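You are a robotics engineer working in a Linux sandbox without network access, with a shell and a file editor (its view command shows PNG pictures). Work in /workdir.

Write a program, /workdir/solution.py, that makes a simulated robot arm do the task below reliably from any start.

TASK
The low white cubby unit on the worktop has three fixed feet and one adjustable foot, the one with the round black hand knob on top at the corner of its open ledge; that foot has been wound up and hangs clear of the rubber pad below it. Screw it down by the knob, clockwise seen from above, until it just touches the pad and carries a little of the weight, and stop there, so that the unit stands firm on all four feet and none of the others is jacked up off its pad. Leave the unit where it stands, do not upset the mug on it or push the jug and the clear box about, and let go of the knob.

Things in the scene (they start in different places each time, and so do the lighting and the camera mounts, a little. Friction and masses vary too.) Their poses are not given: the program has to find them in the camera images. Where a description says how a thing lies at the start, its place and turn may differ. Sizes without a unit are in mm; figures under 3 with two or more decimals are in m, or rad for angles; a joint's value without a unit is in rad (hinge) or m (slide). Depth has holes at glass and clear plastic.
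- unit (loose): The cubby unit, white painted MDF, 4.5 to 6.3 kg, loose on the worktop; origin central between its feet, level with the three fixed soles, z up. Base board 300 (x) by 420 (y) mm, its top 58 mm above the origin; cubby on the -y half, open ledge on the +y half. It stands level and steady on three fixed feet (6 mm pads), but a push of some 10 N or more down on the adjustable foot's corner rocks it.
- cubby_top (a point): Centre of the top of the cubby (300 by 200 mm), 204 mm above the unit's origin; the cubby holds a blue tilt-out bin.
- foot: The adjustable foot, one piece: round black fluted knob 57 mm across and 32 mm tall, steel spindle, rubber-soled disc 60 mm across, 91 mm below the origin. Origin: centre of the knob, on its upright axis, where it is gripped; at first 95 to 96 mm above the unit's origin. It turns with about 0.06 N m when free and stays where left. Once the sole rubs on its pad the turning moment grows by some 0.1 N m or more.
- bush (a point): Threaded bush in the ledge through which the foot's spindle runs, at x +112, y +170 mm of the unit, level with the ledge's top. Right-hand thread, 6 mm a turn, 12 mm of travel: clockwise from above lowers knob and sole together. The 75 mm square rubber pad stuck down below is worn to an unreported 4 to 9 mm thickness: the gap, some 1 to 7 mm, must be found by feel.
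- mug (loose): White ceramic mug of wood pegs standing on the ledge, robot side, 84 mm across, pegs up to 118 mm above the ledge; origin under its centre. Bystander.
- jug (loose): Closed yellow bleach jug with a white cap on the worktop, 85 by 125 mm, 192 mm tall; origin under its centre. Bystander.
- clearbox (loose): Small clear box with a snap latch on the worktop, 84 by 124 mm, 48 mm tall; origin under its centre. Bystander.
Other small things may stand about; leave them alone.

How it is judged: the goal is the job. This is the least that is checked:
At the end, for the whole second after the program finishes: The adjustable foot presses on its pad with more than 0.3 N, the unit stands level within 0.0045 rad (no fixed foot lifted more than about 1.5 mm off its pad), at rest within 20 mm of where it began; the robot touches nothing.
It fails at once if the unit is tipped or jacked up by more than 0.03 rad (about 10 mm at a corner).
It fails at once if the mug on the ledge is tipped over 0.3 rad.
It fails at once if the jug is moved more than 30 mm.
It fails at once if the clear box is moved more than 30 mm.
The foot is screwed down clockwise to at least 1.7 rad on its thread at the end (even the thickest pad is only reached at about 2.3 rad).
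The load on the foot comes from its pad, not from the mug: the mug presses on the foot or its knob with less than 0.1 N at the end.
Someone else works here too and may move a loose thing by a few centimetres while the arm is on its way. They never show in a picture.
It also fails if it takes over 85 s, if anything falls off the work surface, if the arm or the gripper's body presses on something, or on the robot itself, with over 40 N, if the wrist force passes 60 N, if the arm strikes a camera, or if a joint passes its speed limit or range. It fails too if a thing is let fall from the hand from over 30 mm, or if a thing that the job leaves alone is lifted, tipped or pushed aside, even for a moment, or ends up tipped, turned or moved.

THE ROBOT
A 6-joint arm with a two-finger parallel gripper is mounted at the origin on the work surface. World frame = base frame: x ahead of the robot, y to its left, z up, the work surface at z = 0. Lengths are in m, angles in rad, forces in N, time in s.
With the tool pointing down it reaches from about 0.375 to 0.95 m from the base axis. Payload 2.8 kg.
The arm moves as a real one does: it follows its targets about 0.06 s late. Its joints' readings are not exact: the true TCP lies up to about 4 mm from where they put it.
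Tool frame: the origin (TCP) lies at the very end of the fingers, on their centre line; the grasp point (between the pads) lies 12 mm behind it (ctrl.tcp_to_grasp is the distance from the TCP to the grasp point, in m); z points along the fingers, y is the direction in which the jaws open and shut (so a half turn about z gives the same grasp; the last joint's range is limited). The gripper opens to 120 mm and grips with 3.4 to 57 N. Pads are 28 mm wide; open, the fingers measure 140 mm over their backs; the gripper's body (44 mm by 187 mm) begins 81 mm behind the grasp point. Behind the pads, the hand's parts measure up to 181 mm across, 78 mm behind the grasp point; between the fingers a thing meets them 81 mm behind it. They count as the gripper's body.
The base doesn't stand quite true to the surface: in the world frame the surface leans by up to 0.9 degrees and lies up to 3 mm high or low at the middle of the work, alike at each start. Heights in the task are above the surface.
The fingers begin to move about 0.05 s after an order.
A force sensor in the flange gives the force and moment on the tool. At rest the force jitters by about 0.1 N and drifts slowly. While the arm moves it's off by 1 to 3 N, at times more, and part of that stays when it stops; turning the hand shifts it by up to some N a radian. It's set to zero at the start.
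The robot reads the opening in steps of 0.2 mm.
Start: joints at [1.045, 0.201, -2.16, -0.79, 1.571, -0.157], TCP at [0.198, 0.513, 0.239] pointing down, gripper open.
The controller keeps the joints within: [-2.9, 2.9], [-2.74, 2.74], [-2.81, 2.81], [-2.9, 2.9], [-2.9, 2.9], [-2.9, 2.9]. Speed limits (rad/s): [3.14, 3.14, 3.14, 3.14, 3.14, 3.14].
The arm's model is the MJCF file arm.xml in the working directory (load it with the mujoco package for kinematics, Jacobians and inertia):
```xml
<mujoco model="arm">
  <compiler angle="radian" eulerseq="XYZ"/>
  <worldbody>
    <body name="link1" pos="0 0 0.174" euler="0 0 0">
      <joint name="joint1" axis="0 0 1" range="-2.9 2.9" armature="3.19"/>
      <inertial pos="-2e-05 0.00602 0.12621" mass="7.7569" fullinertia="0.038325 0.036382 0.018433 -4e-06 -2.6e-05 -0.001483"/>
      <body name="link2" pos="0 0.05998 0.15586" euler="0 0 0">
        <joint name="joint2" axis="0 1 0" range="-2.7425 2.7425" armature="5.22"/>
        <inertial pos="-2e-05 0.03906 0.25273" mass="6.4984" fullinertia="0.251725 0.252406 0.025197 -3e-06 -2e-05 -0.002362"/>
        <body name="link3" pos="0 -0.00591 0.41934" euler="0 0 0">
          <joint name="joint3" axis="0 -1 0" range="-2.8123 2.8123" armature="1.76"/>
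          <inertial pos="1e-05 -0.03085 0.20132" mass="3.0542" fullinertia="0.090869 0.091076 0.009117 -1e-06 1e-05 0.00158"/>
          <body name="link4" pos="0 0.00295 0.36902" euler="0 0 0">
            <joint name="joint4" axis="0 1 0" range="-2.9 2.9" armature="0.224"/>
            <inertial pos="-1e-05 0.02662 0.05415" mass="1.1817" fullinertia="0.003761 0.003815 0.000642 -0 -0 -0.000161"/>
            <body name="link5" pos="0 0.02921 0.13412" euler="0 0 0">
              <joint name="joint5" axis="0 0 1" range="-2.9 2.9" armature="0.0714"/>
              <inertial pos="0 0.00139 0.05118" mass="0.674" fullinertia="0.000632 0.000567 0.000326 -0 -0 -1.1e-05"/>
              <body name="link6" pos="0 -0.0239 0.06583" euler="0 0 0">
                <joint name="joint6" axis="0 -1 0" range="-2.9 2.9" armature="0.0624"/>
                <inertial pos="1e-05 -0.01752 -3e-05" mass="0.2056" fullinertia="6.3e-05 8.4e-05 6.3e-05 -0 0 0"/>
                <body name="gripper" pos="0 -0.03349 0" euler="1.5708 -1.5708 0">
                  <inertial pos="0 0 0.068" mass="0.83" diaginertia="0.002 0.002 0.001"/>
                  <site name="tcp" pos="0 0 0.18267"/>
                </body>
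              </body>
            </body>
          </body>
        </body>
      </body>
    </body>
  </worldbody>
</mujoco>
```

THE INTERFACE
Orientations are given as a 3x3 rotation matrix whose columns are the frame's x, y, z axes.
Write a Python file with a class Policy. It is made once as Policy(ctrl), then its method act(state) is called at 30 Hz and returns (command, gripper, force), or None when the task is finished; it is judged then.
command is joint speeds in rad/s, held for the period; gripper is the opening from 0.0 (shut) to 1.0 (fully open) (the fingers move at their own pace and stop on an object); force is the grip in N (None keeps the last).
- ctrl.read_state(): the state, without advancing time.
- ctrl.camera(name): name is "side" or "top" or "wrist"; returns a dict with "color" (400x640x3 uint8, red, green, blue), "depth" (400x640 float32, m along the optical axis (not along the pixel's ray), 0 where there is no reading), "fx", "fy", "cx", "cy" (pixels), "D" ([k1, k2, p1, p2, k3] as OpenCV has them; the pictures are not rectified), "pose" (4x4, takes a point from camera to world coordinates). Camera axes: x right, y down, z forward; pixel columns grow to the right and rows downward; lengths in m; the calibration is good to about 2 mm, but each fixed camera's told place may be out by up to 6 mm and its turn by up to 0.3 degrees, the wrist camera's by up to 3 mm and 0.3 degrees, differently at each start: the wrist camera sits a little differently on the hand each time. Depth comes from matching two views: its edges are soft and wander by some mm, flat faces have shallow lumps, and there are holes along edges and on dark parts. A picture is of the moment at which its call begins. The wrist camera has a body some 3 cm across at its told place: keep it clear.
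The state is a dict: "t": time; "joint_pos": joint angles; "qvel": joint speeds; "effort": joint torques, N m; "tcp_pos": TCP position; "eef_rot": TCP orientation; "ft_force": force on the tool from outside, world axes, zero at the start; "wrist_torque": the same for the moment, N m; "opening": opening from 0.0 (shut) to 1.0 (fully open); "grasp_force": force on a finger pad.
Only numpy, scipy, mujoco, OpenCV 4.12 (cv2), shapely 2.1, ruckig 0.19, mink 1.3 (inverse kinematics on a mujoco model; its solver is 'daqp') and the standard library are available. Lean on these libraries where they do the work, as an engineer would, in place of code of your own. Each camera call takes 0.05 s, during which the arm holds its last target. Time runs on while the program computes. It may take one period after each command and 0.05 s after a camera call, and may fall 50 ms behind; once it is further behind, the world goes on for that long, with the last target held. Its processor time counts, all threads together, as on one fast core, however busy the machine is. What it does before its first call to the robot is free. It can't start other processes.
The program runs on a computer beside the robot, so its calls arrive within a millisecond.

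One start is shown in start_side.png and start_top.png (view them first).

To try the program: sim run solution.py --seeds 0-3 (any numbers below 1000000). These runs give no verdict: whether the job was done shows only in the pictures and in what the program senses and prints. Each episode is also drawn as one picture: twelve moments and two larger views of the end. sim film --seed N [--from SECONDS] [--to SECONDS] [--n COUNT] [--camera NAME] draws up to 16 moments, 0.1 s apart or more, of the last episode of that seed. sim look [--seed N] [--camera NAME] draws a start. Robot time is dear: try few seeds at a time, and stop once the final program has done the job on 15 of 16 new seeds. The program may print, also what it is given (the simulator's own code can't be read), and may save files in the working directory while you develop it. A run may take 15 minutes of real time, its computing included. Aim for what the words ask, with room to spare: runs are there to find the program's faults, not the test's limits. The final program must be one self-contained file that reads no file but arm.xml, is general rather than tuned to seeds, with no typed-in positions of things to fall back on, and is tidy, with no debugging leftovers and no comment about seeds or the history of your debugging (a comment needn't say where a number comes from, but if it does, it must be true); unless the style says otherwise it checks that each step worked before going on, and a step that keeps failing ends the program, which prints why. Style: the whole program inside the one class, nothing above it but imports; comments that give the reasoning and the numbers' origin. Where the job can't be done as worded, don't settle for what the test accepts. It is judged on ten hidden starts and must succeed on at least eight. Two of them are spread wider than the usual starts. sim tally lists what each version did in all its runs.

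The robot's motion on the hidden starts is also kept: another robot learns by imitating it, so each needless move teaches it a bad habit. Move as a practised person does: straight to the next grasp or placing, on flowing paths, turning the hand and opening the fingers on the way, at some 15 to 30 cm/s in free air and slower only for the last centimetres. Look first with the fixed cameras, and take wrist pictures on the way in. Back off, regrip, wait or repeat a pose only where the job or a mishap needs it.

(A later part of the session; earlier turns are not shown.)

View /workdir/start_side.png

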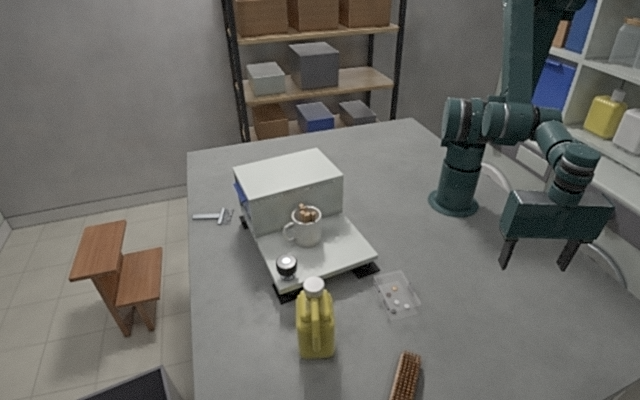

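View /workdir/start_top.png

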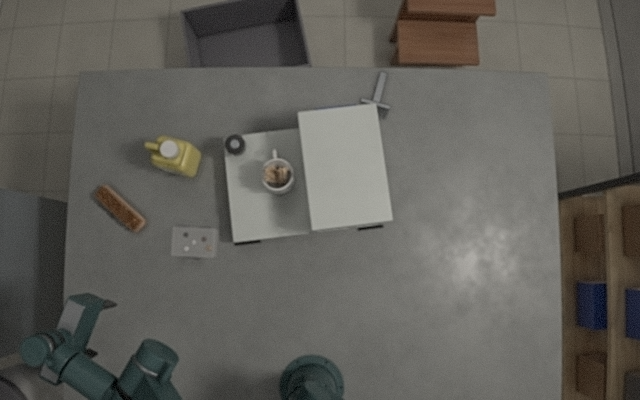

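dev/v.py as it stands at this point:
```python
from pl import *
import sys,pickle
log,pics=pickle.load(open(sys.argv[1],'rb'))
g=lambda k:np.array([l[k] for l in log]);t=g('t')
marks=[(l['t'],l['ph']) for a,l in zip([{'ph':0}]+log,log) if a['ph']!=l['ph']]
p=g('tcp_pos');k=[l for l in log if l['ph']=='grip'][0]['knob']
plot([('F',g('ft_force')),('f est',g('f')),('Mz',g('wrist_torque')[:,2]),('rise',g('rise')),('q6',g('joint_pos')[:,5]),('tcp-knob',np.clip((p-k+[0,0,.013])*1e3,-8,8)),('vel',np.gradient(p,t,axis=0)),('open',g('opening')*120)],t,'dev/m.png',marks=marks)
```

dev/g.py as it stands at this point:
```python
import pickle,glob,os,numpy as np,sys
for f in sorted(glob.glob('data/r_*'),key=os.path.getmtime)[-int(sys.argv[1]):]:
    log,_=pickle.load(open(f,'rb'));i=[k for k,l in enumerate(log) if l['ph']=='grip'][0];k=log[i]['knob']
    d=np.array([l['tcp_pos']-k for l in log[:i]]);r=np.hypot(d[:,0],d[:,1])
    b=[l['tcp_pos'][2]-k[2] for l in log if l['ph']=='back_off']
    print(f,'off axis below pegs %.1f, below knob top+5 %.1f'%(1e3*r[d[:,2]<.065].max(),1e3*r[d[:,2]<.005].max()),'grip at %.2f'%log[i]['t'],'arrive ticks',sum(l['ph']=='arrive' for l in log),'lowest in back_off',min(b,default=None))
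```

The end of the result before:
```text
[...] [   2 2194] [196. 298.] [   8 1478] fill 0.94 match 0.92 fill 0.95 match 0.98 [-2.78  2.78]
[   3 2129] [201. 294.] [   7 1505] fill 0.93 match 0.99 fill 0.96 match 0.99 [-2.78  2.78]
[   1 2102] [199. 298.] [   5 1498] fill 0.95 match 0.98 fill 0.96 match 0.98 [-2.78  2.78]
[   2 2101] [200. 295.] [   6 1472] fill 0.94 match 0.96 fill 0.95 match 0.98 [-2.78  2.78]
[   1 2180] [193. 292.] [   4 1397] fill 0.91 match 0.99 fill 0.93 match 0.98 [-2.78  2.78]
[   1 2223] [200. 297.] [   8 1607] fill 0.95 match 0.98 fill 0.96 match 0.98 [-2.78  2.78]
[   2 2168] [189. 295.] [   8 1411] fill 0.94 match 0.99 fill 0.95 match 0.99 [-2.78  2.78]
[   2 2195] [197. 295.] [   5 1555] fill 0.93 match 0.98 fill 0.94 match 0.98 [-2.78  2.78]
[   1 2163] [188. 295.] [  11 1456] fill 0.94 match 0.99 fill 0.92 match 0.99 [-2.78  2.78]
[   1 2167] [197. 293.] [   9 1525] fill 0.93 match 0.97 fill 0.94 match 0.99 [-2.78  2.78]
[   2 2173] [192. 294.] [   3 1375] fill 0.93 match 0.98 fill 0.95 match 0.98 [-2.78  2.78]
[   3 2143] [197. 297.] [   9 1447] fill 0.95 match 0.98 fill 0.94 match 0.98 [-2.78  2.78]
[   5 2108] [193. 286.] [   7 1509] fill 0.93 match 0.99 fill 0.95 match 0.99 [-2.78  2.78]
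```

```bash
cd /workdir; sim run solution.py --seeds 100-107 | grep -v drawn
```

```text
seed 100: ran (13.87 s)
  peaks (forces smoothed over 0.04 s; joint_speed as a share of its limit): {'wrist_N': 8.0, 'joint_speed': 0.35}
  printed:
    Foot on its pad after 5.39 rad: the turning moment is up by 0.11 N m.
seed 101: ran (12.97 s)
  peaks (forces smoothed over 0.04 s; joint_speed as a share of its limit): {'wrist_N': 5.11, 'joint_speed': 0.49}
  printed:
    Foot on its pad after 5.39 rad: the turning moment is up by 0.15 N m.
seed 102: ran (16.87 s)
  peaks (forces smoothed over 0.04 s; joint_speed as a share of its limit): {'wrist_N': 6.92, 'joint_speed': 0.57}
  printed:
    Foot on its pad after 5.91 rad: the turning moment is up by 0.17 N m.
seed 103: ran (12.97 s)
  peaks (forces smoothed over 0.04 s; joint_speed as a share of its limit): {'wrist_N': 4.47, 'joint_speed': 0.31}
  printed:
    Foot on its pad after 4.62 rad: the turning moment is up by 0.13 N m.
seed 104: ran (10.67 s)
  peaks (forces smoothed over 0.04 s; joint_speed as a share of its limit): {'wrist_N': 4.37, 'joint_speed': 0.36}
  printed:
    Foot on its pad after 3.10 rad: the turning moment is up by 0.11 N m.
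seed 105: ran (13.57 s)
  peaks (forces smoothed over 0.04 s; joint_speed as a share of its limit): {'wrist_N': 4.24, 'joint_speed': 0.39}
  printed:
    Foot on its pad after 5.31 rad: the turning moment is up by 0.13 N m.
seed 106: ran (17.37 s)
  peaks (forces smoothed over 0.04 s; joint_speed as a share of its limit): {'wrist_N': 5.68, 'joint_speed': 0.57}
  printed:
    Foot on its pad after 6.26 rad: the turning moment is up by 0.11 N m.
seed 107: ran (10.33 s)
  peaks (forces smoothed over 0.04 s; joint_speed as a share of its limit): {'wrist_N': 4.75, 'joint_speed': 0.3}
  printed:
    Foot on its pad after 1.79 rad: the turning moment is up by 0.08 N m.
8 run
```

```bash
cd /workdir; sim run solution.py --seeds 108-115 | grep -v drawn; sim tally | tail -4; python - <<'E'
import cv2,glob,numpy as np
ims=[]
for s in range(100,116):
    im=cv2.imread(sorted(glob.glob(f'pics/film_*_{s}.png'))[-1]);im=cv2.resize(im[675:],(600,225));cv2.putText(im,str(s),(5,40),0,.7,(0,0,255),2);ims.append(im)
cv2.imwrite('dev/w.png',np.vstack([np.hstack(ims[i:i+2]) for i in range(0,16,2)]))
E
```

View /workdir/dev/w.png

```text
seed 108: ran (11.57 s)
  peaks (forces smoothed over 0.04 s; joint_speed as a share of its limit): {'wrist_N': 4.51, 'joint_speed': 0.33}
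  printed:
    Foot on its pad after 3.58 rad: the turning moment is up by 0.12 N m.
seed 109: ran (8.6 s)
  peaks (forces smoothed over 0.04 s; joint_speed as a share of its limit): {'wrist_N': 4.66, 'joint_speed': 0.39}
  printed:
    Foot on its pad after 1.47 rad: the turning moment is up by 0.14 N m.
seed 110: ran (12.7 s)
  peaks (forces smoothed over 0.04 s; joint_speed as a share of its limit): {'wrist_N': 14.4, 'joint_speed': 0.32}
  printed:
    Foot on its pad after 4.38 rad: the turning moment is up by 0.12 N m.
seed 111: ran (17.57 s)
  peaks (forces smoothed over 0.04 s; joint_speed as a share of its limit): {'wrist_N': 5.53, 'joint_speed': 0.57}
  printed:
    Foot on its pad after 5.91 rad: the turning moment is up by 0.14 N m.
seed 112: ran (11.37 s)
  peaks (forces smoothed over 0.04 s; joint_speed as a share of its limit): {'wrist_N': 4.96, 'joint_speed': 0.33}
  printed:
    Foot on its pad after 3.53 rad: the turning moment is up by 0.08 N m.
seed 113: ran (10.77 s)
  peaks (forces smoothed over 0.04 s; joint_speed as a share of its limit): {'wrist_N': 4.56, 'joint_speed': 0.41}
  printed:
    Foot on its pad after 3.37 rad: the turning moment is up by 0.14 N m.
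seed 114: ran (18.23 s)
  peaks (forces smoothed over 0.04 s; joint_speed as a share of its limit): {'wrist_N': 4.82, 'joint_speed': 0.57}
  printed:
    Foot on its pad after 6.45 rad: the turning moment is up by 0.10 N m.
seed 115: ran (13.0 s)
  peaks (forces smoothed over 0.04 s; joint_speed as a share of its limit): {'wrist_N': 4.47, 'joint_speed': 0.36}
  printed:
    Foot on its pad after 4.97 rad: the turning moment is up by 0.15 N m.
8 run
version 8, dev/logged.py: 1 runs, on seeds 9; peak wrist force 6 N, highest fall 0 mm, largest shift of a thing to be left alone 0 mm
version 9, dev/logged.py: 1 runs, on seeds 10; peak wrist force 4 N, highest fall 0 mm, largest shift of a thing to be left alone 0 mm
version 10, dev/logged.py: 6 runs, on seeds 11-16; peak wrist force 8 N, highest fall 0 mm, largest shift of a thing to be left alone 0 mm
version 11, solution.py as it stands: 16 runs, on seeds 100-115; peak wrist force 14 N, highest fall 0 mm, largest shift of a thing to be left alone 0 mm
```

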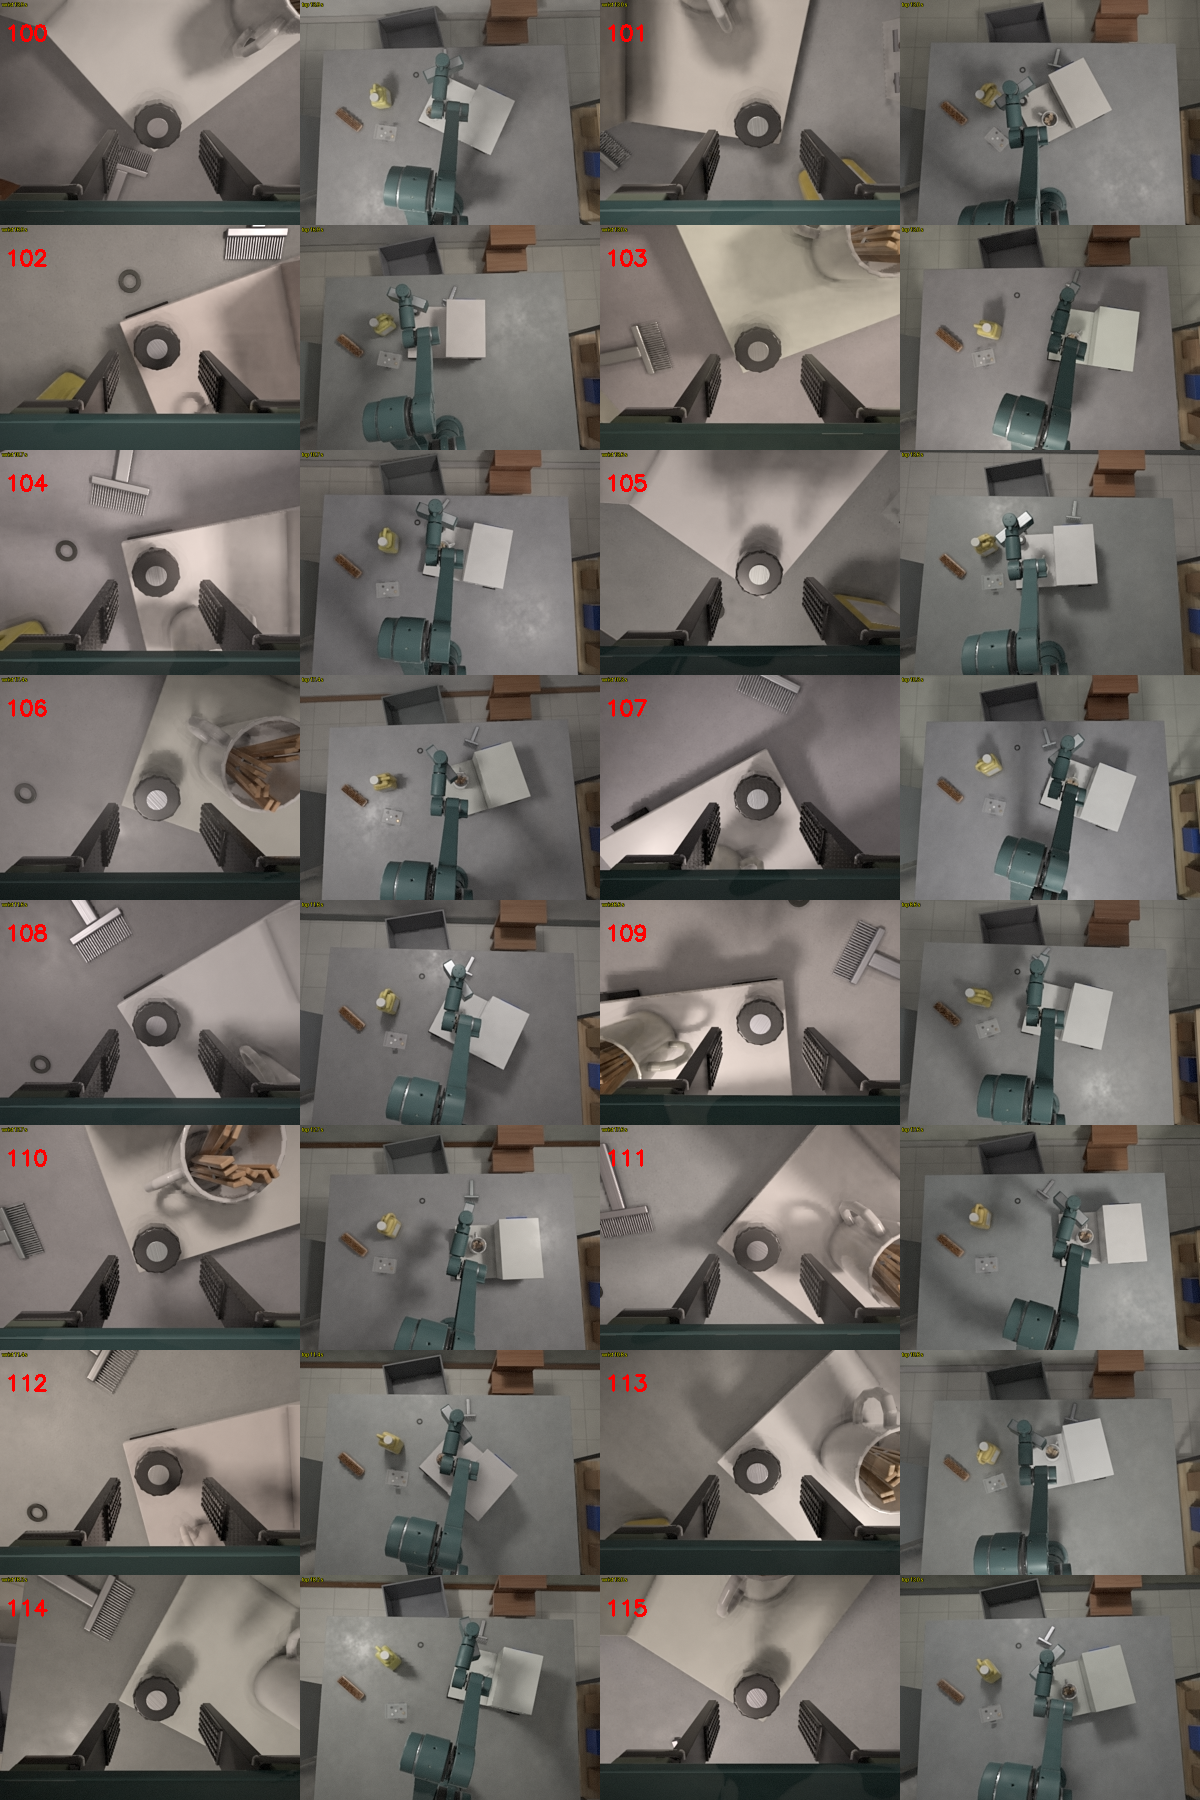

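```bash
cd /workdir; python dev/mk.py dev/probe.py; for s in 107 109 112 110; do sim run dev/logged.py --seeds $s-$s | grep -v drawn; done; python dev/v.py $(ls -t data/r_*|head -1); python dev/g.py 4
```

View /workdir/dev/m.png

```text
seed 107: ran (13.53 s)
  peaks (forces smoothed over 0.04 s; joint_speed as a share of its limit): {'wrist_N': 10.42, 'joint_speed': 0.3}
  printed:
    look t=3.03 d [3.5 5.5 0.6] arc [-2.78  2.78] near 89 tall 1000 cpu 0.035
    look t=3.78 d [-0.2 -0.3  0.5] arc [-2.78  2.78] near 89 tall 1000 cpu 0.040
    Foot on its pad after 1.79 rad: the turning moment is up by 0.08 N m.
    shift [-0.3 -1.2 -1.1] dts [0.083, 0.083, 0.083, 0.083]
    Fz -3.9..2.4 lat 4.5 endFz 2.0 | free rise sd 0.022 max 0.039 | end rise 0.090
    knob in tool [0.46 0.03] axis-seen [0.23 0.21] tcp-knob at grip [  0.6  -0.1 -12.3] descent err 0.02
    probe rise per .03 rad [-0.0, 0.04, 0.04, 0.05, 0.05, 0.07, 0.1, 0.06, 0.05, 0.03, 0.07, 0.08, 0.08, 0.06, 0.07, 0.09, 0.08, 0.12, 0.09, 0.1, 0.1, 0.1]
       Fz [2.0, 2.0, 1.0, 1.0, 1.0, 1.0, 1.0, 1.0, 1.0, -0.0, 0.0, 0.0, -4.0, -5.0, -5.0, -6.0, -6.0, -5.0, -5.0, -5.0, -7.0, -7.0]
    /workdir/data/r_37717_16015.pkl
1 run
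seed 109: ran (11.8 s)
  peaks (forces smoothed over 0.04 s; joint_speed as a share of its limit): {'wrist_N': 4.66, 'joint_speed': 0.39}
  printed:
    look t=2.40 d [3.  3.7 2.1] arc [-2.78  2.78] near 95 tall 1000 cpu 0.034
    look t=3.18 d [0.  0.  0.6] arc [-2.78  2.78] near 93 tall 1000 cpu 0.038
    Foot on its pad after 1.47 rad: the turning moment is up by 0.14 N m.
    shift [-1.1 -3.5  0.5] dts [0.083, 0.083, 0.083, 0.083]
    Fz -3.9..1.9 lat 5.2 endFz 1.5 | free rise sd 0.016 max 0.029 | end rise 0.149
    knob in tool [0.65 0.03] axis-seen [0.05 0.01] tcp-knob at grip [  0.6  -0.3 -12.3] descent err -0.06
    probe rise per .03 rad [0.0, 0.1, 0.1, 0.14, 0.18, 0.22, 0.24, 0.27, 0.3, 0.31, 0.28, 0.28, 0.29, 0.31, 0.31, 0.3, 0.3, 0.29, 0.29, 0.31, 0.31, 0.3]
       Fz [-1.0, -1.0, -1.0, -2.0, -1.0, -1.0, -1.0, -1.0, -1.0, -1.0, -0.0, 0.0, 0.0, 1.0, -0.0, 0.0, 1.0, 1.0, 1.0, 1.0, 2.0, 2.0]
    /workdir/data/r_38940_16023.pkl
1 run
seed 112: ran (14.57 s)
  peaks (forces smoothed over 0.04 s; joint_speed as a share of its limit): {'wrist_N': 8.61, 'joint_speed': 0.33}
  printed:
    look t=2.73 d [-0.2 -2.  -3.4] arc [-2.78  2.78] near 84 tall 1000 cpu 0.041
    look t=3.35 d [-3.5  1.5  0.4] arc [-2.78  2.78] near 80 tall 1000 cpu 0.043
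    Foot on its pad after 3.53 rad: the turning moment is up by 0.08 N m.
    shift [-0.8 -2.3  0.5] dts [0.083, 0.083, 0.083, 0.083]
    Fz -2.4..2.1 lat 5.5 endFz 0.8 | free rise sd 0.015 max 0.038 | end rise 0.092
    knob in tool [ 0.22 -0.05] axis-seen [ 0.39 -0.21] tcp-knob at grip [  0.7  -0.3 -11.9] descent err -0.08
    probe rise per .03 rad [-0.05, 0.08, 0.09, 0.11, 0.13, 0.17, 0.21, 0.23, 0.24, 0.24, 0.25, 0.25, 0.23, 0.26, 0.27, 0.27, 0.27, 0.26, 0.19, 0.2, 0.19, 0.2]
       Fz [-1.0, -2.0, -2.0, -1.0, -1.0, 2.0, 1.0, 2.0, 2.0, 2.0, 2.0, 3.0, 2.0, 3.0, 3.0, 4.0, 4.0, 2.0, -2.0, -3.0, -3.0, -3.0]
    /workdir/data/r_37738_16033.pkl
1 run
seed 110: ran (15.9 s)
  peaks (forces smoothed over 0.04 s; joint_speed as a share of its limit): {'wrist_N': 14.4, 'joint_speed': 0.32}
  printed:
    look t=2.87 d [4.  6.5 2.3] arc [-2.78  2.78] near 66 tall 1000 cpu 0.046
    look t=3.65 d [-0.2  0.5  0.7] arc [-2.78  2.78] near 66 tall 1000 cpu 0.035
    Foot on its pad after 4.38 rad: the turning moment is up by 0.12 N m.
    shift [ 1.2 -0.6  1.6] dts [0.083, 0.083, 0.083, 0.083]
    Fz -9.1..3.7 lat 10.3 endFz 0.4 | free rise sd 0.015 max 0.036 | end rise 0.125
    knob in tool [ 1.43 -0.01] axis-seen [-0.54  0.42] tcp-knob at grip [  0.6  -0.4 -12.2] descent err -0.14
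    probe rise per .03 rad [-0.05, 0.06, 0.1, 0.12, 0.13, 0.15, 0.17, 0.15, 0.14, 0.16, 0.17, 0.2, 0.22, 0.22, 0.23, 0.23, 0.24, 0.24, 0.24, 0.25, 0.27, 0.26]
       Fz [5.0, 6.0, 5.0, 5.0, 4.0, 4.0, 4.0, -2.0, -5.0, -5.0, -6.0, -5.0, -4.0, -4.0, -3.0, -1.0, -0.0, 1.0, 1.0, 1.0, -0.0, 0.0]
    /workdir/data/r_38691_16043.pkl
1 run
data/r_37717_16015.pkl off axis below pegs 5.2, below knob top+5 3.2 grip at 4.57 arrive ticks 0 lowest in back_off None
data/r_38940_16023.pkl off axis below pegs 4.5, below knob top+5 2.6 grip at 3.93 arrive ticks 0 lowest in back_off None
data/r_37738_16033.pkl off axis below pegs 7.6, below knob top+5 1.3 grip at 4.13 arrive ticks 0 lowest in back_off None
data/r_38691_16043.pkl off axis below pegs 5.8, below knob top+5 3.2 grip at 4.40 arrive ticks 0 lowest in back_off None
```

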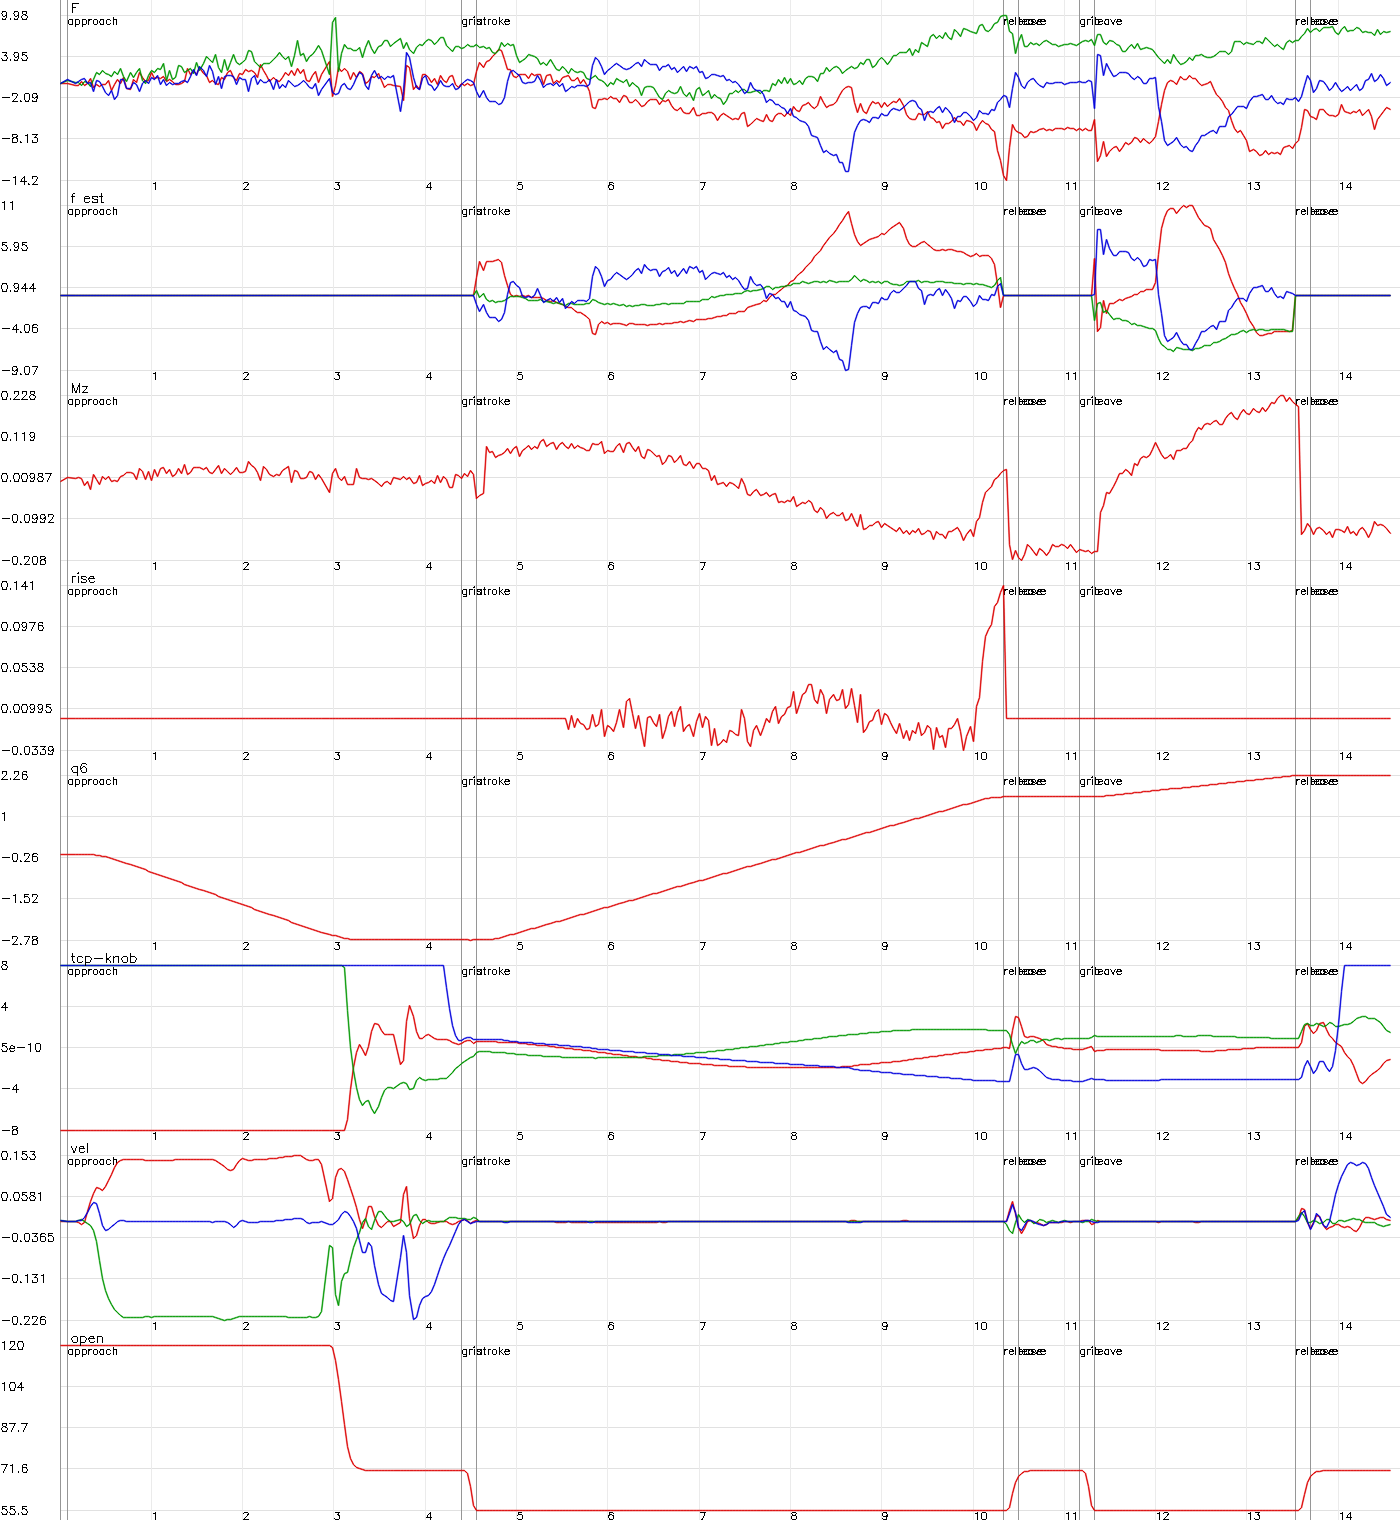

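```bash
cd /workdir; python dev/v.py data/r_37717_16015.pkl
```

View /workdir/dev/m.png

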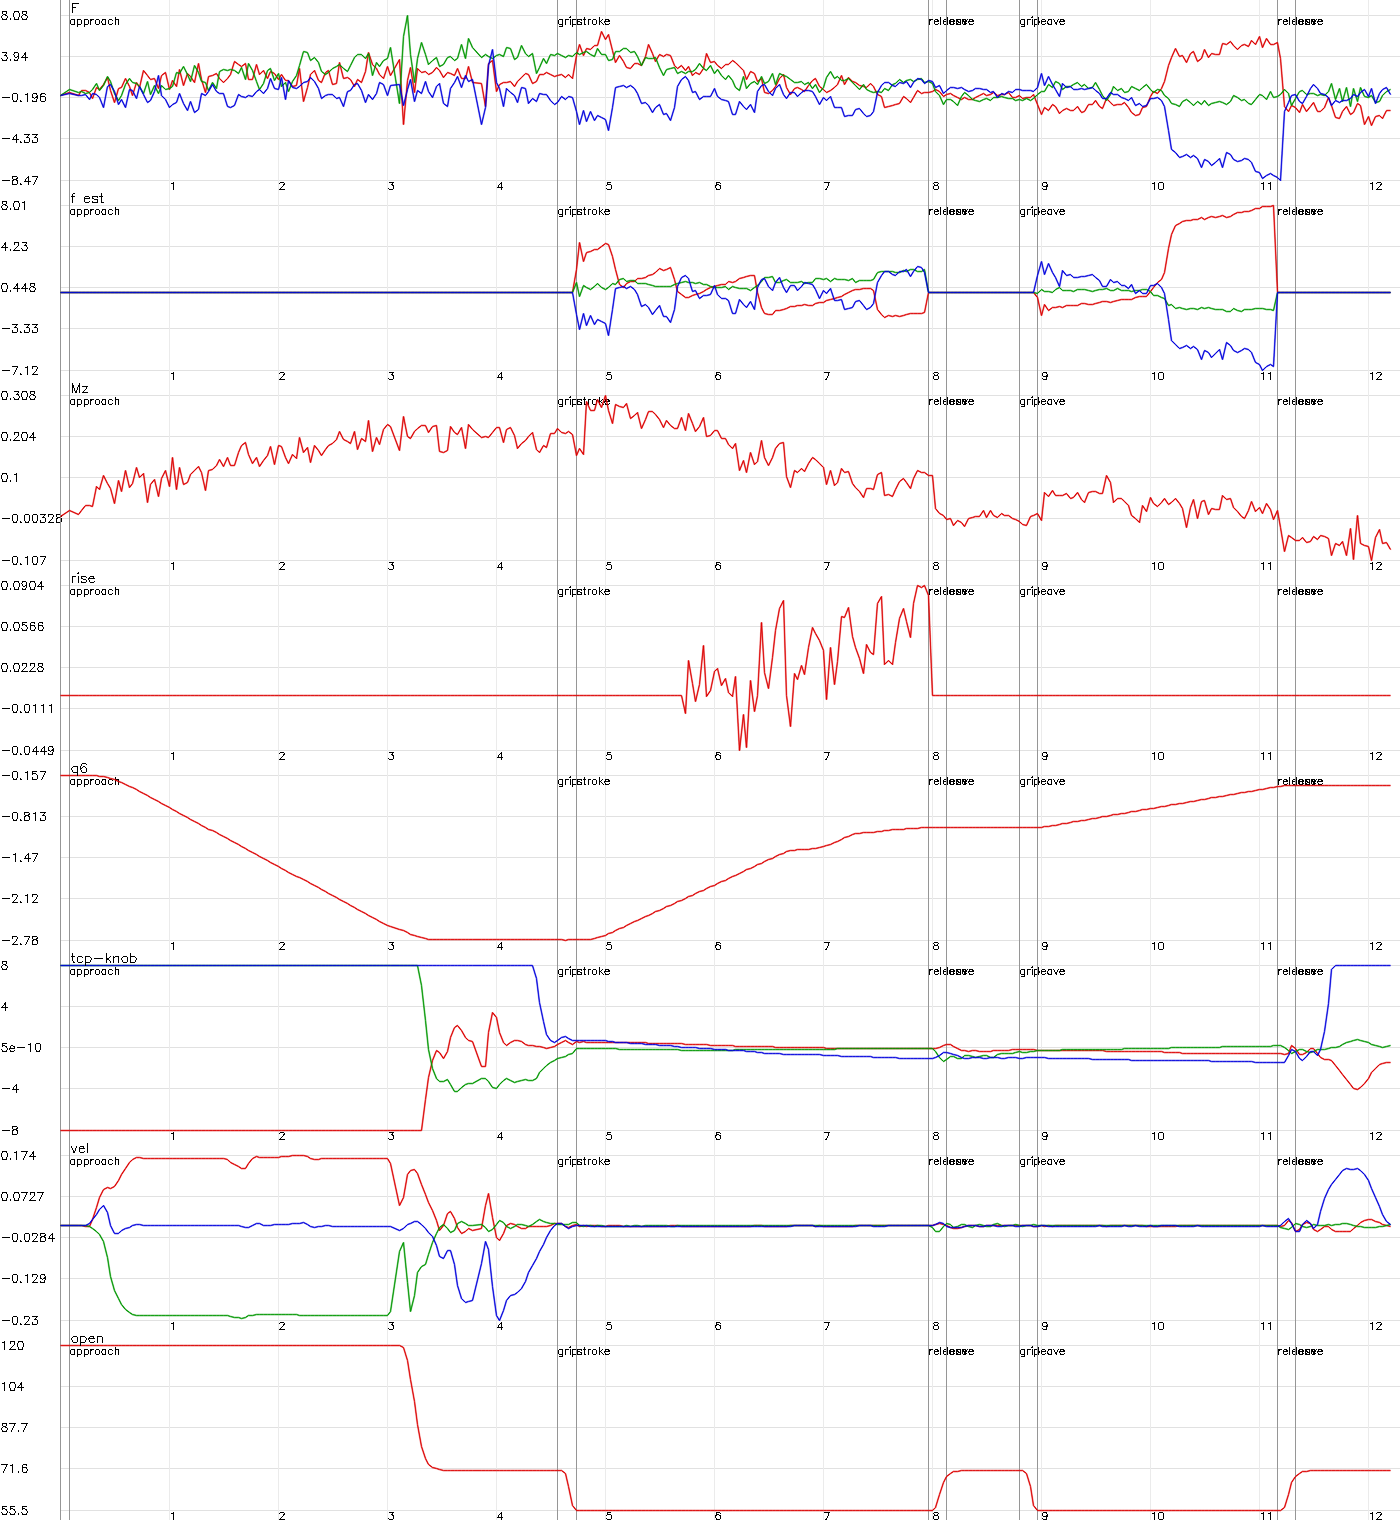

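```bash
cd /workdir; cat > dev/base.py <<'E'
import pickle,glob,numpy as np
D=[]
for f in sorted(glob.glob('data/r_*')):
    log,_=pickle.load(open(f,'rb'))
    mz=np.array([-l['wrist_torque']@l['eef_rot'][:,2] for l in log]);ph=np.array([l['ph'] for l in log])
    idx=np.where(ph=='stroke')[0];keep=[];b=0
    for i in idx:
        if ph[i-1]!='stroke': b=log[i]['turned']
        if log[i]['turned']-b>.1: keep.append(i)
    keep=np.array(keep);e=idx[-1];s=idx[0]
    T=np.array([np.r_[1,log[i]['eef_rot'][:2,0]] for i in keep]);tu=np.array([log[i]['turned'] for i in keep])
    D.append((f,T,mz[keep],tu,np.array([log[i]['rise'] for i in keep]),log[e]['turned']))
    g=np.where(ph=='grip')[0][0]
    print(f,'step at start %.3f'%(mz[keep[:8]].mean()-mz[g-3:g+2].mean()),'drop %.3f'%(mz[e-2:e+2].mean()-mz[e+4:e+10].mean()),'rise %.3f'%log[e]['rise'],(mz[e-1:e+12]-mz[e+4:e+10].mean()).round(2))
def run(T,m,tu,lag,tau,ridge):
    r=np.zeros(len(m))
    for i in range(len(m)):
        k=tu<tu[i]-lag
        if tu[i]<.7 or not k.any():continue
        w=np.exp((tu[k]-tu[k].max())/tau);A=T[k]*w[:,None]
        r[i]=m[i]-T[i]@np.linalg.solve(A.T@T[k]+np.diag([0,ridge,ridge]),A.T@m[k])
    return r
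sm=lambda r,n:np.convolve(r,np.ones(n)/n)[:len(r)]
def score(name,R):
    a=[];b=[];c=[]
    for (f,T,m,tu,r0,te),r in zip(D,R):
        false='37717' in f
        fr=(tu>.7)&(tu<te-(0 if false else .3))
        a.append(sm(r,2)[fr].max());b.append(sm(r,6)[fr].max())
        if not false and tu[-1]>te-.01:c.append(r[-3:].mean())
    print(name,'max2',np.sort(a)[-4:].round(3),'max6',np.sort(b)[-4:].round(3),'end',np.sort(c)[[0,1,len(c)//2]].round(3))
score('old',[d[4] for d in D])
for lag in(.3,.4):
  for tau in(.5,1,2,100):
    for ridge in(.03,.1,.3): score((lag,tau,ridge),[run(*d[1:4],lag,tau,ridge) for d in D])
E
python dev/base.py
```

```text
data/r_37123_15744.pkl step at start 0.073 drop 0.216 rise 0.142 [ 0.21  0.23  0.22  0.23 -0.03  0.01  0.01 -0.02  0.   -0.01  0.01 -0.01
  0.  ]
data/r_37225_15508.pkl step at start 0.074 drop 0.195 rise 0.120 [ 0.18  0.2   0.21  0.21  0.04  0.    0.   -0.   -0.02  0.    0.01  0.
  0.01]
data/r_37480_15667.pkl step at start 0.064 drop 0.230 rise 0.163 [ 0.22  0.23  0.25  0.24 -0.03  0.   -0.01  0.01  0.    0.   -0.01  0.
  0.01]
data/r_37717_16015.pkl step at start 0.070 drop 0.119 rise 0.090 [ 0.12  0.12  0.11  0.11  0.03  0.01  0.01 -0.    0.   -0.02 -0.   -0.01
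 -0.02]
data/r_37738_16033.pkl step at start 0.059 drop 0.171 rise 0.099 [ 0.16  0.18  0.17  0.17 -0.01  0.03 -0.01 -0.03 -0.    0.01  0.01  0.01
  0.01]
data/r_38017_15840.pkl step at start 0.080 drop 0.232 rise 0.132 [ 0.23  0.24  0.27  0.27  0.01  0.01  0.01 -0.   -0.   -0.   -0.01  0.
 -0.  ]
data/r_38059_15848.pkl step at start 0.076 drop 0.262 rise 0.193 [ 0.25  0.27  0.27  0.26 -0.05  0.   -0.01 -0.    0.    0.    0.01  0.
 -0.01]
data/r_38264_15847.pkl step at start 0.085 drop 0.228 rise 0.162 [ 0.22  0.24  0.23  0.23  0.02  0.   -0.   -0.    0.    0.01 -0.01 -0.01
 -0.02]
data/r_38353_15815.pkl step at start 0.072 drop 0.222 rise 0.148 [ 0.22  0.23  0.22  0.23 -0.02  0.01  0.01 -0.    0.   -0.   -0.01 -0.
 -0.  ]
data/r_38356_15503.pkl step at start 0.080 drop 0.193 rise 0.147 [ 0.18  0.2   0.21  0.2   0.02  0.   -0.    0.   -0.01 -0.    0.01 -0.01
 -0.01]
data/r_38395_15665.pkl step at start 0.091 drop 0.240 rise 0.116 [ 0.25  0.23  0.25  0.24 -0.02  0.01 -0.01  0.01 -0.02  0.   -0.    0.01
  0.01]
data/r_38691_16043.pkl step at start 0.068 drop 0.217 rise 0.133 [ 0.21  0.22  0.23  0.23  0.03 -0.01  0.01 -0.01 -0.01 -0.    0.03  0.02
  0.01]
data/r_38940_16023.pkl step at start 0.053 drop 0.217 rise 0.164 [ 0.22  0.23  0.22  0.23 -0.    0.    0.    0.01 -0.    0.   -0.   -0.
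 -0.  ]
data/r_39049_15501.pkl step at start 0.067 drop 0.232 rise 0.158 [ 0.23  0.24  0.23  0.24 -0.02  0.   -0.   -0.    0.01  0.   -0.01 -0.
 -0.  ]
data/r_39156_15839.pkl step at start 0.056 drop 0.160 rise 0.097 [ 0.15  0.16  0.17  0.17  0.   -0.    0.01  0.01 -0.01 -0.02  0.01  0.01
  0.01]
data/r_39764_15671.pkl step at start 0.075 drop 0.223 rise 0.158 [ 0.23  0.23  0.23  0.23 -0.04  0.   -0.   -0.    0.    0.   -0.   -0.
 -0.  ]
data/r_40354_15763.pkl step at start 0.066 drop 0.231 rise 0.161 [ 0.22  0.24  0.25  0.25 -0.   -0.   -0.01 -0.    0.01  0.01  0.01  0.
  0.01]
data/r_40427_15839.pkl step at start 0.066 drop 0.161 rise 0.110 [ 0.15  0.17  0.16  0.17 -0.02 -0.01 -0.    0.    0.01 -0.   -0.    0.01
  0.01]
data/r_40823_15839.pkl step at start 0.087 drop 0.215 rise 0.156 [ 0.21  0.22  0.22  0.23 -0.03  0.01  0.01 -0.01 -0.01  0.   -0.01 -0.
 -0.01]
data/r_41008_15827.pkl step at start 0.084 drop 0.157 rise 0.109 [ 0.17  0.16  0.15  0.15 -0.04 -0.   -0.   -0.01  0.01  0.01  0.   -0.01
 -0.01]
data/r_41084_15671.pkl step at start 0.062 drop 0.200 rise 0.141 [ 0.19  0.22  0.21  0.22 -0.01 -0.    0.    0.   -0.01  0.    0.    0.
 -0.01]
old max2 [0.036 0.037 0.038 0.089] max6 [0.021 0.027 0.027 0.072] end [0.092 0.097 0.132]
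(0.3, 0.5, 0.03) max2 [0.043 0.05  0.053 0.07 ] max6 [0.03  0.034 0.045 0.051] end [0.073 0.085 0.145]
(0.3, 0.5, 0.1) max2 [0.038 0.042 0.048 0.059] max6 [0.029 0.03  0.038 0.042] end [0.076 0.088 0.143]
(0.3, 0.5, 0.3) max2 [0.042 0.043 0.065 0.065] max6 [0.028 0.035 0.052 0.058] end [0.082 0.092 0.138]
(0.3, 1, 0.03) max2 [0.04  0.042 0.056 0.067] max6 [0.028 0.033 0.047 0.05 ] end [0.082 0.089 0.143]
(0.3, 1, 0.1) max2 [0.037 0.038 0.042 0.051] max6 [0.026 0.027 0.029 0.032] end [0.083 0.09  0.143]
(0.3, 1, 0.3) max2 [0.041 0.041 0.042 0.062] max6 [0.027 0.032 0.035 0.043] end [0.085 0.091 0.136]
(0.3, 2, 0.03) max2 [0.041 0.042 0.057 0.064] max6 [0.03  0.035 0.048 0.049] end [0.086 0.092 0.143]
(0.3, 2, 0.1) max2 [0.036 0.04  0.04  0.045] max6 [0.026 0.026 0.028 0.034] end [0.086 0.092 0.143]
(0.3, 2, 0.3) max2 [0.04  0.041 0.042 0.059] max6 [0.026 0.032 0.034 0.038] end [0.088 0.092 0.139]
(0.3, 100, 0.03) max2 [0.041 0.044 0.058 0.06 ] max6 [0.033 0.037 0.045 0.05 ] end [0.088 0.095 0.143]
(0.3, 100, 0.1) max2 [0.038 0.038 0.041 0.041] max6 [0.025 0.027 0.028 0.035] end [0.089 0.095 0.143]
(0.3, 100, 0.3) max2 [0.039 0.041 0.041 0.055] max6 [0.026 0.031 0.034 0.036] end [0.089 0.095 0.141]
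(0.4, 0.5, 0.03) max2 [0.054 0.054 0.059 0.067] max6 [0.034 0.034 0.043 0.055] end [0.085 0.095 0.137]
(0.4, 0.5, 0.1) max2 [0.048 0.049 0.058 0.065] max6 [0.033 0.038 0.04  0.045] end [0.083 0.097 0.137]
(0.4, 0.5, 0.3) max2 [0.047 0.055 0.059 0.075] max6 [0.039 0.044 0.053 0.058] end [0.087 0.1   0.134]
(0.4, 1, 0.03) max2 [0.054 0.058 0.063 0.069] max6 [0.036 0.039 0.046 0.058] end [0.091 0.1   0.133]
(0.4, 1, 0.1) max2 [0.048 0.048 0.054 0.057] max6 [0.036 0.037 0.038 0.04 ] end [0.087 0.1   0.131]
(0.4, 1, 0.3) max2 [0.047 0.055 0.059 0.07 ] max6 [0.038 0.043 0.048 0.052] end [0.086 0.101 0.132]
(0.4, 2, 0.03) max2 [0.053 0.059 0.065 0.07 ] max6 [0.036 0.041 0.045 0.059] end [0.095 0.099 0.135]
(0.4, 2, 0.1) max2 [0.047 0.048 0.049 0.057] max6 [0.036 0.037 0.037 0.04 ] end [0.091 0.099 0.132]
(0.4, 2, 0.3) max2 [0.047 0.054 0.059 0.065] max6 [0.038 0.043 0.048 0.048] end [0.088 0.1   0.131]
(0.4, 100, 0.03) max2 [0.053 0.062 0.066 0.071] max6 [0.036 0.043 0.043 0.061] end [0.098 0.1   0.138]
(0.4, 100, 0.1) max2 [0.046 0.047 0.049 0.057] max6 [0.035 0.037 0.039 0.04 ] end [0.096 0.098 0.134]
(0.4, 100, 0.3) max2 [0.047 0.054 0.059 0.061] max6 [0.037 0.043 0.047 0.048] end [0.09  0.098 0.13 ]
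```

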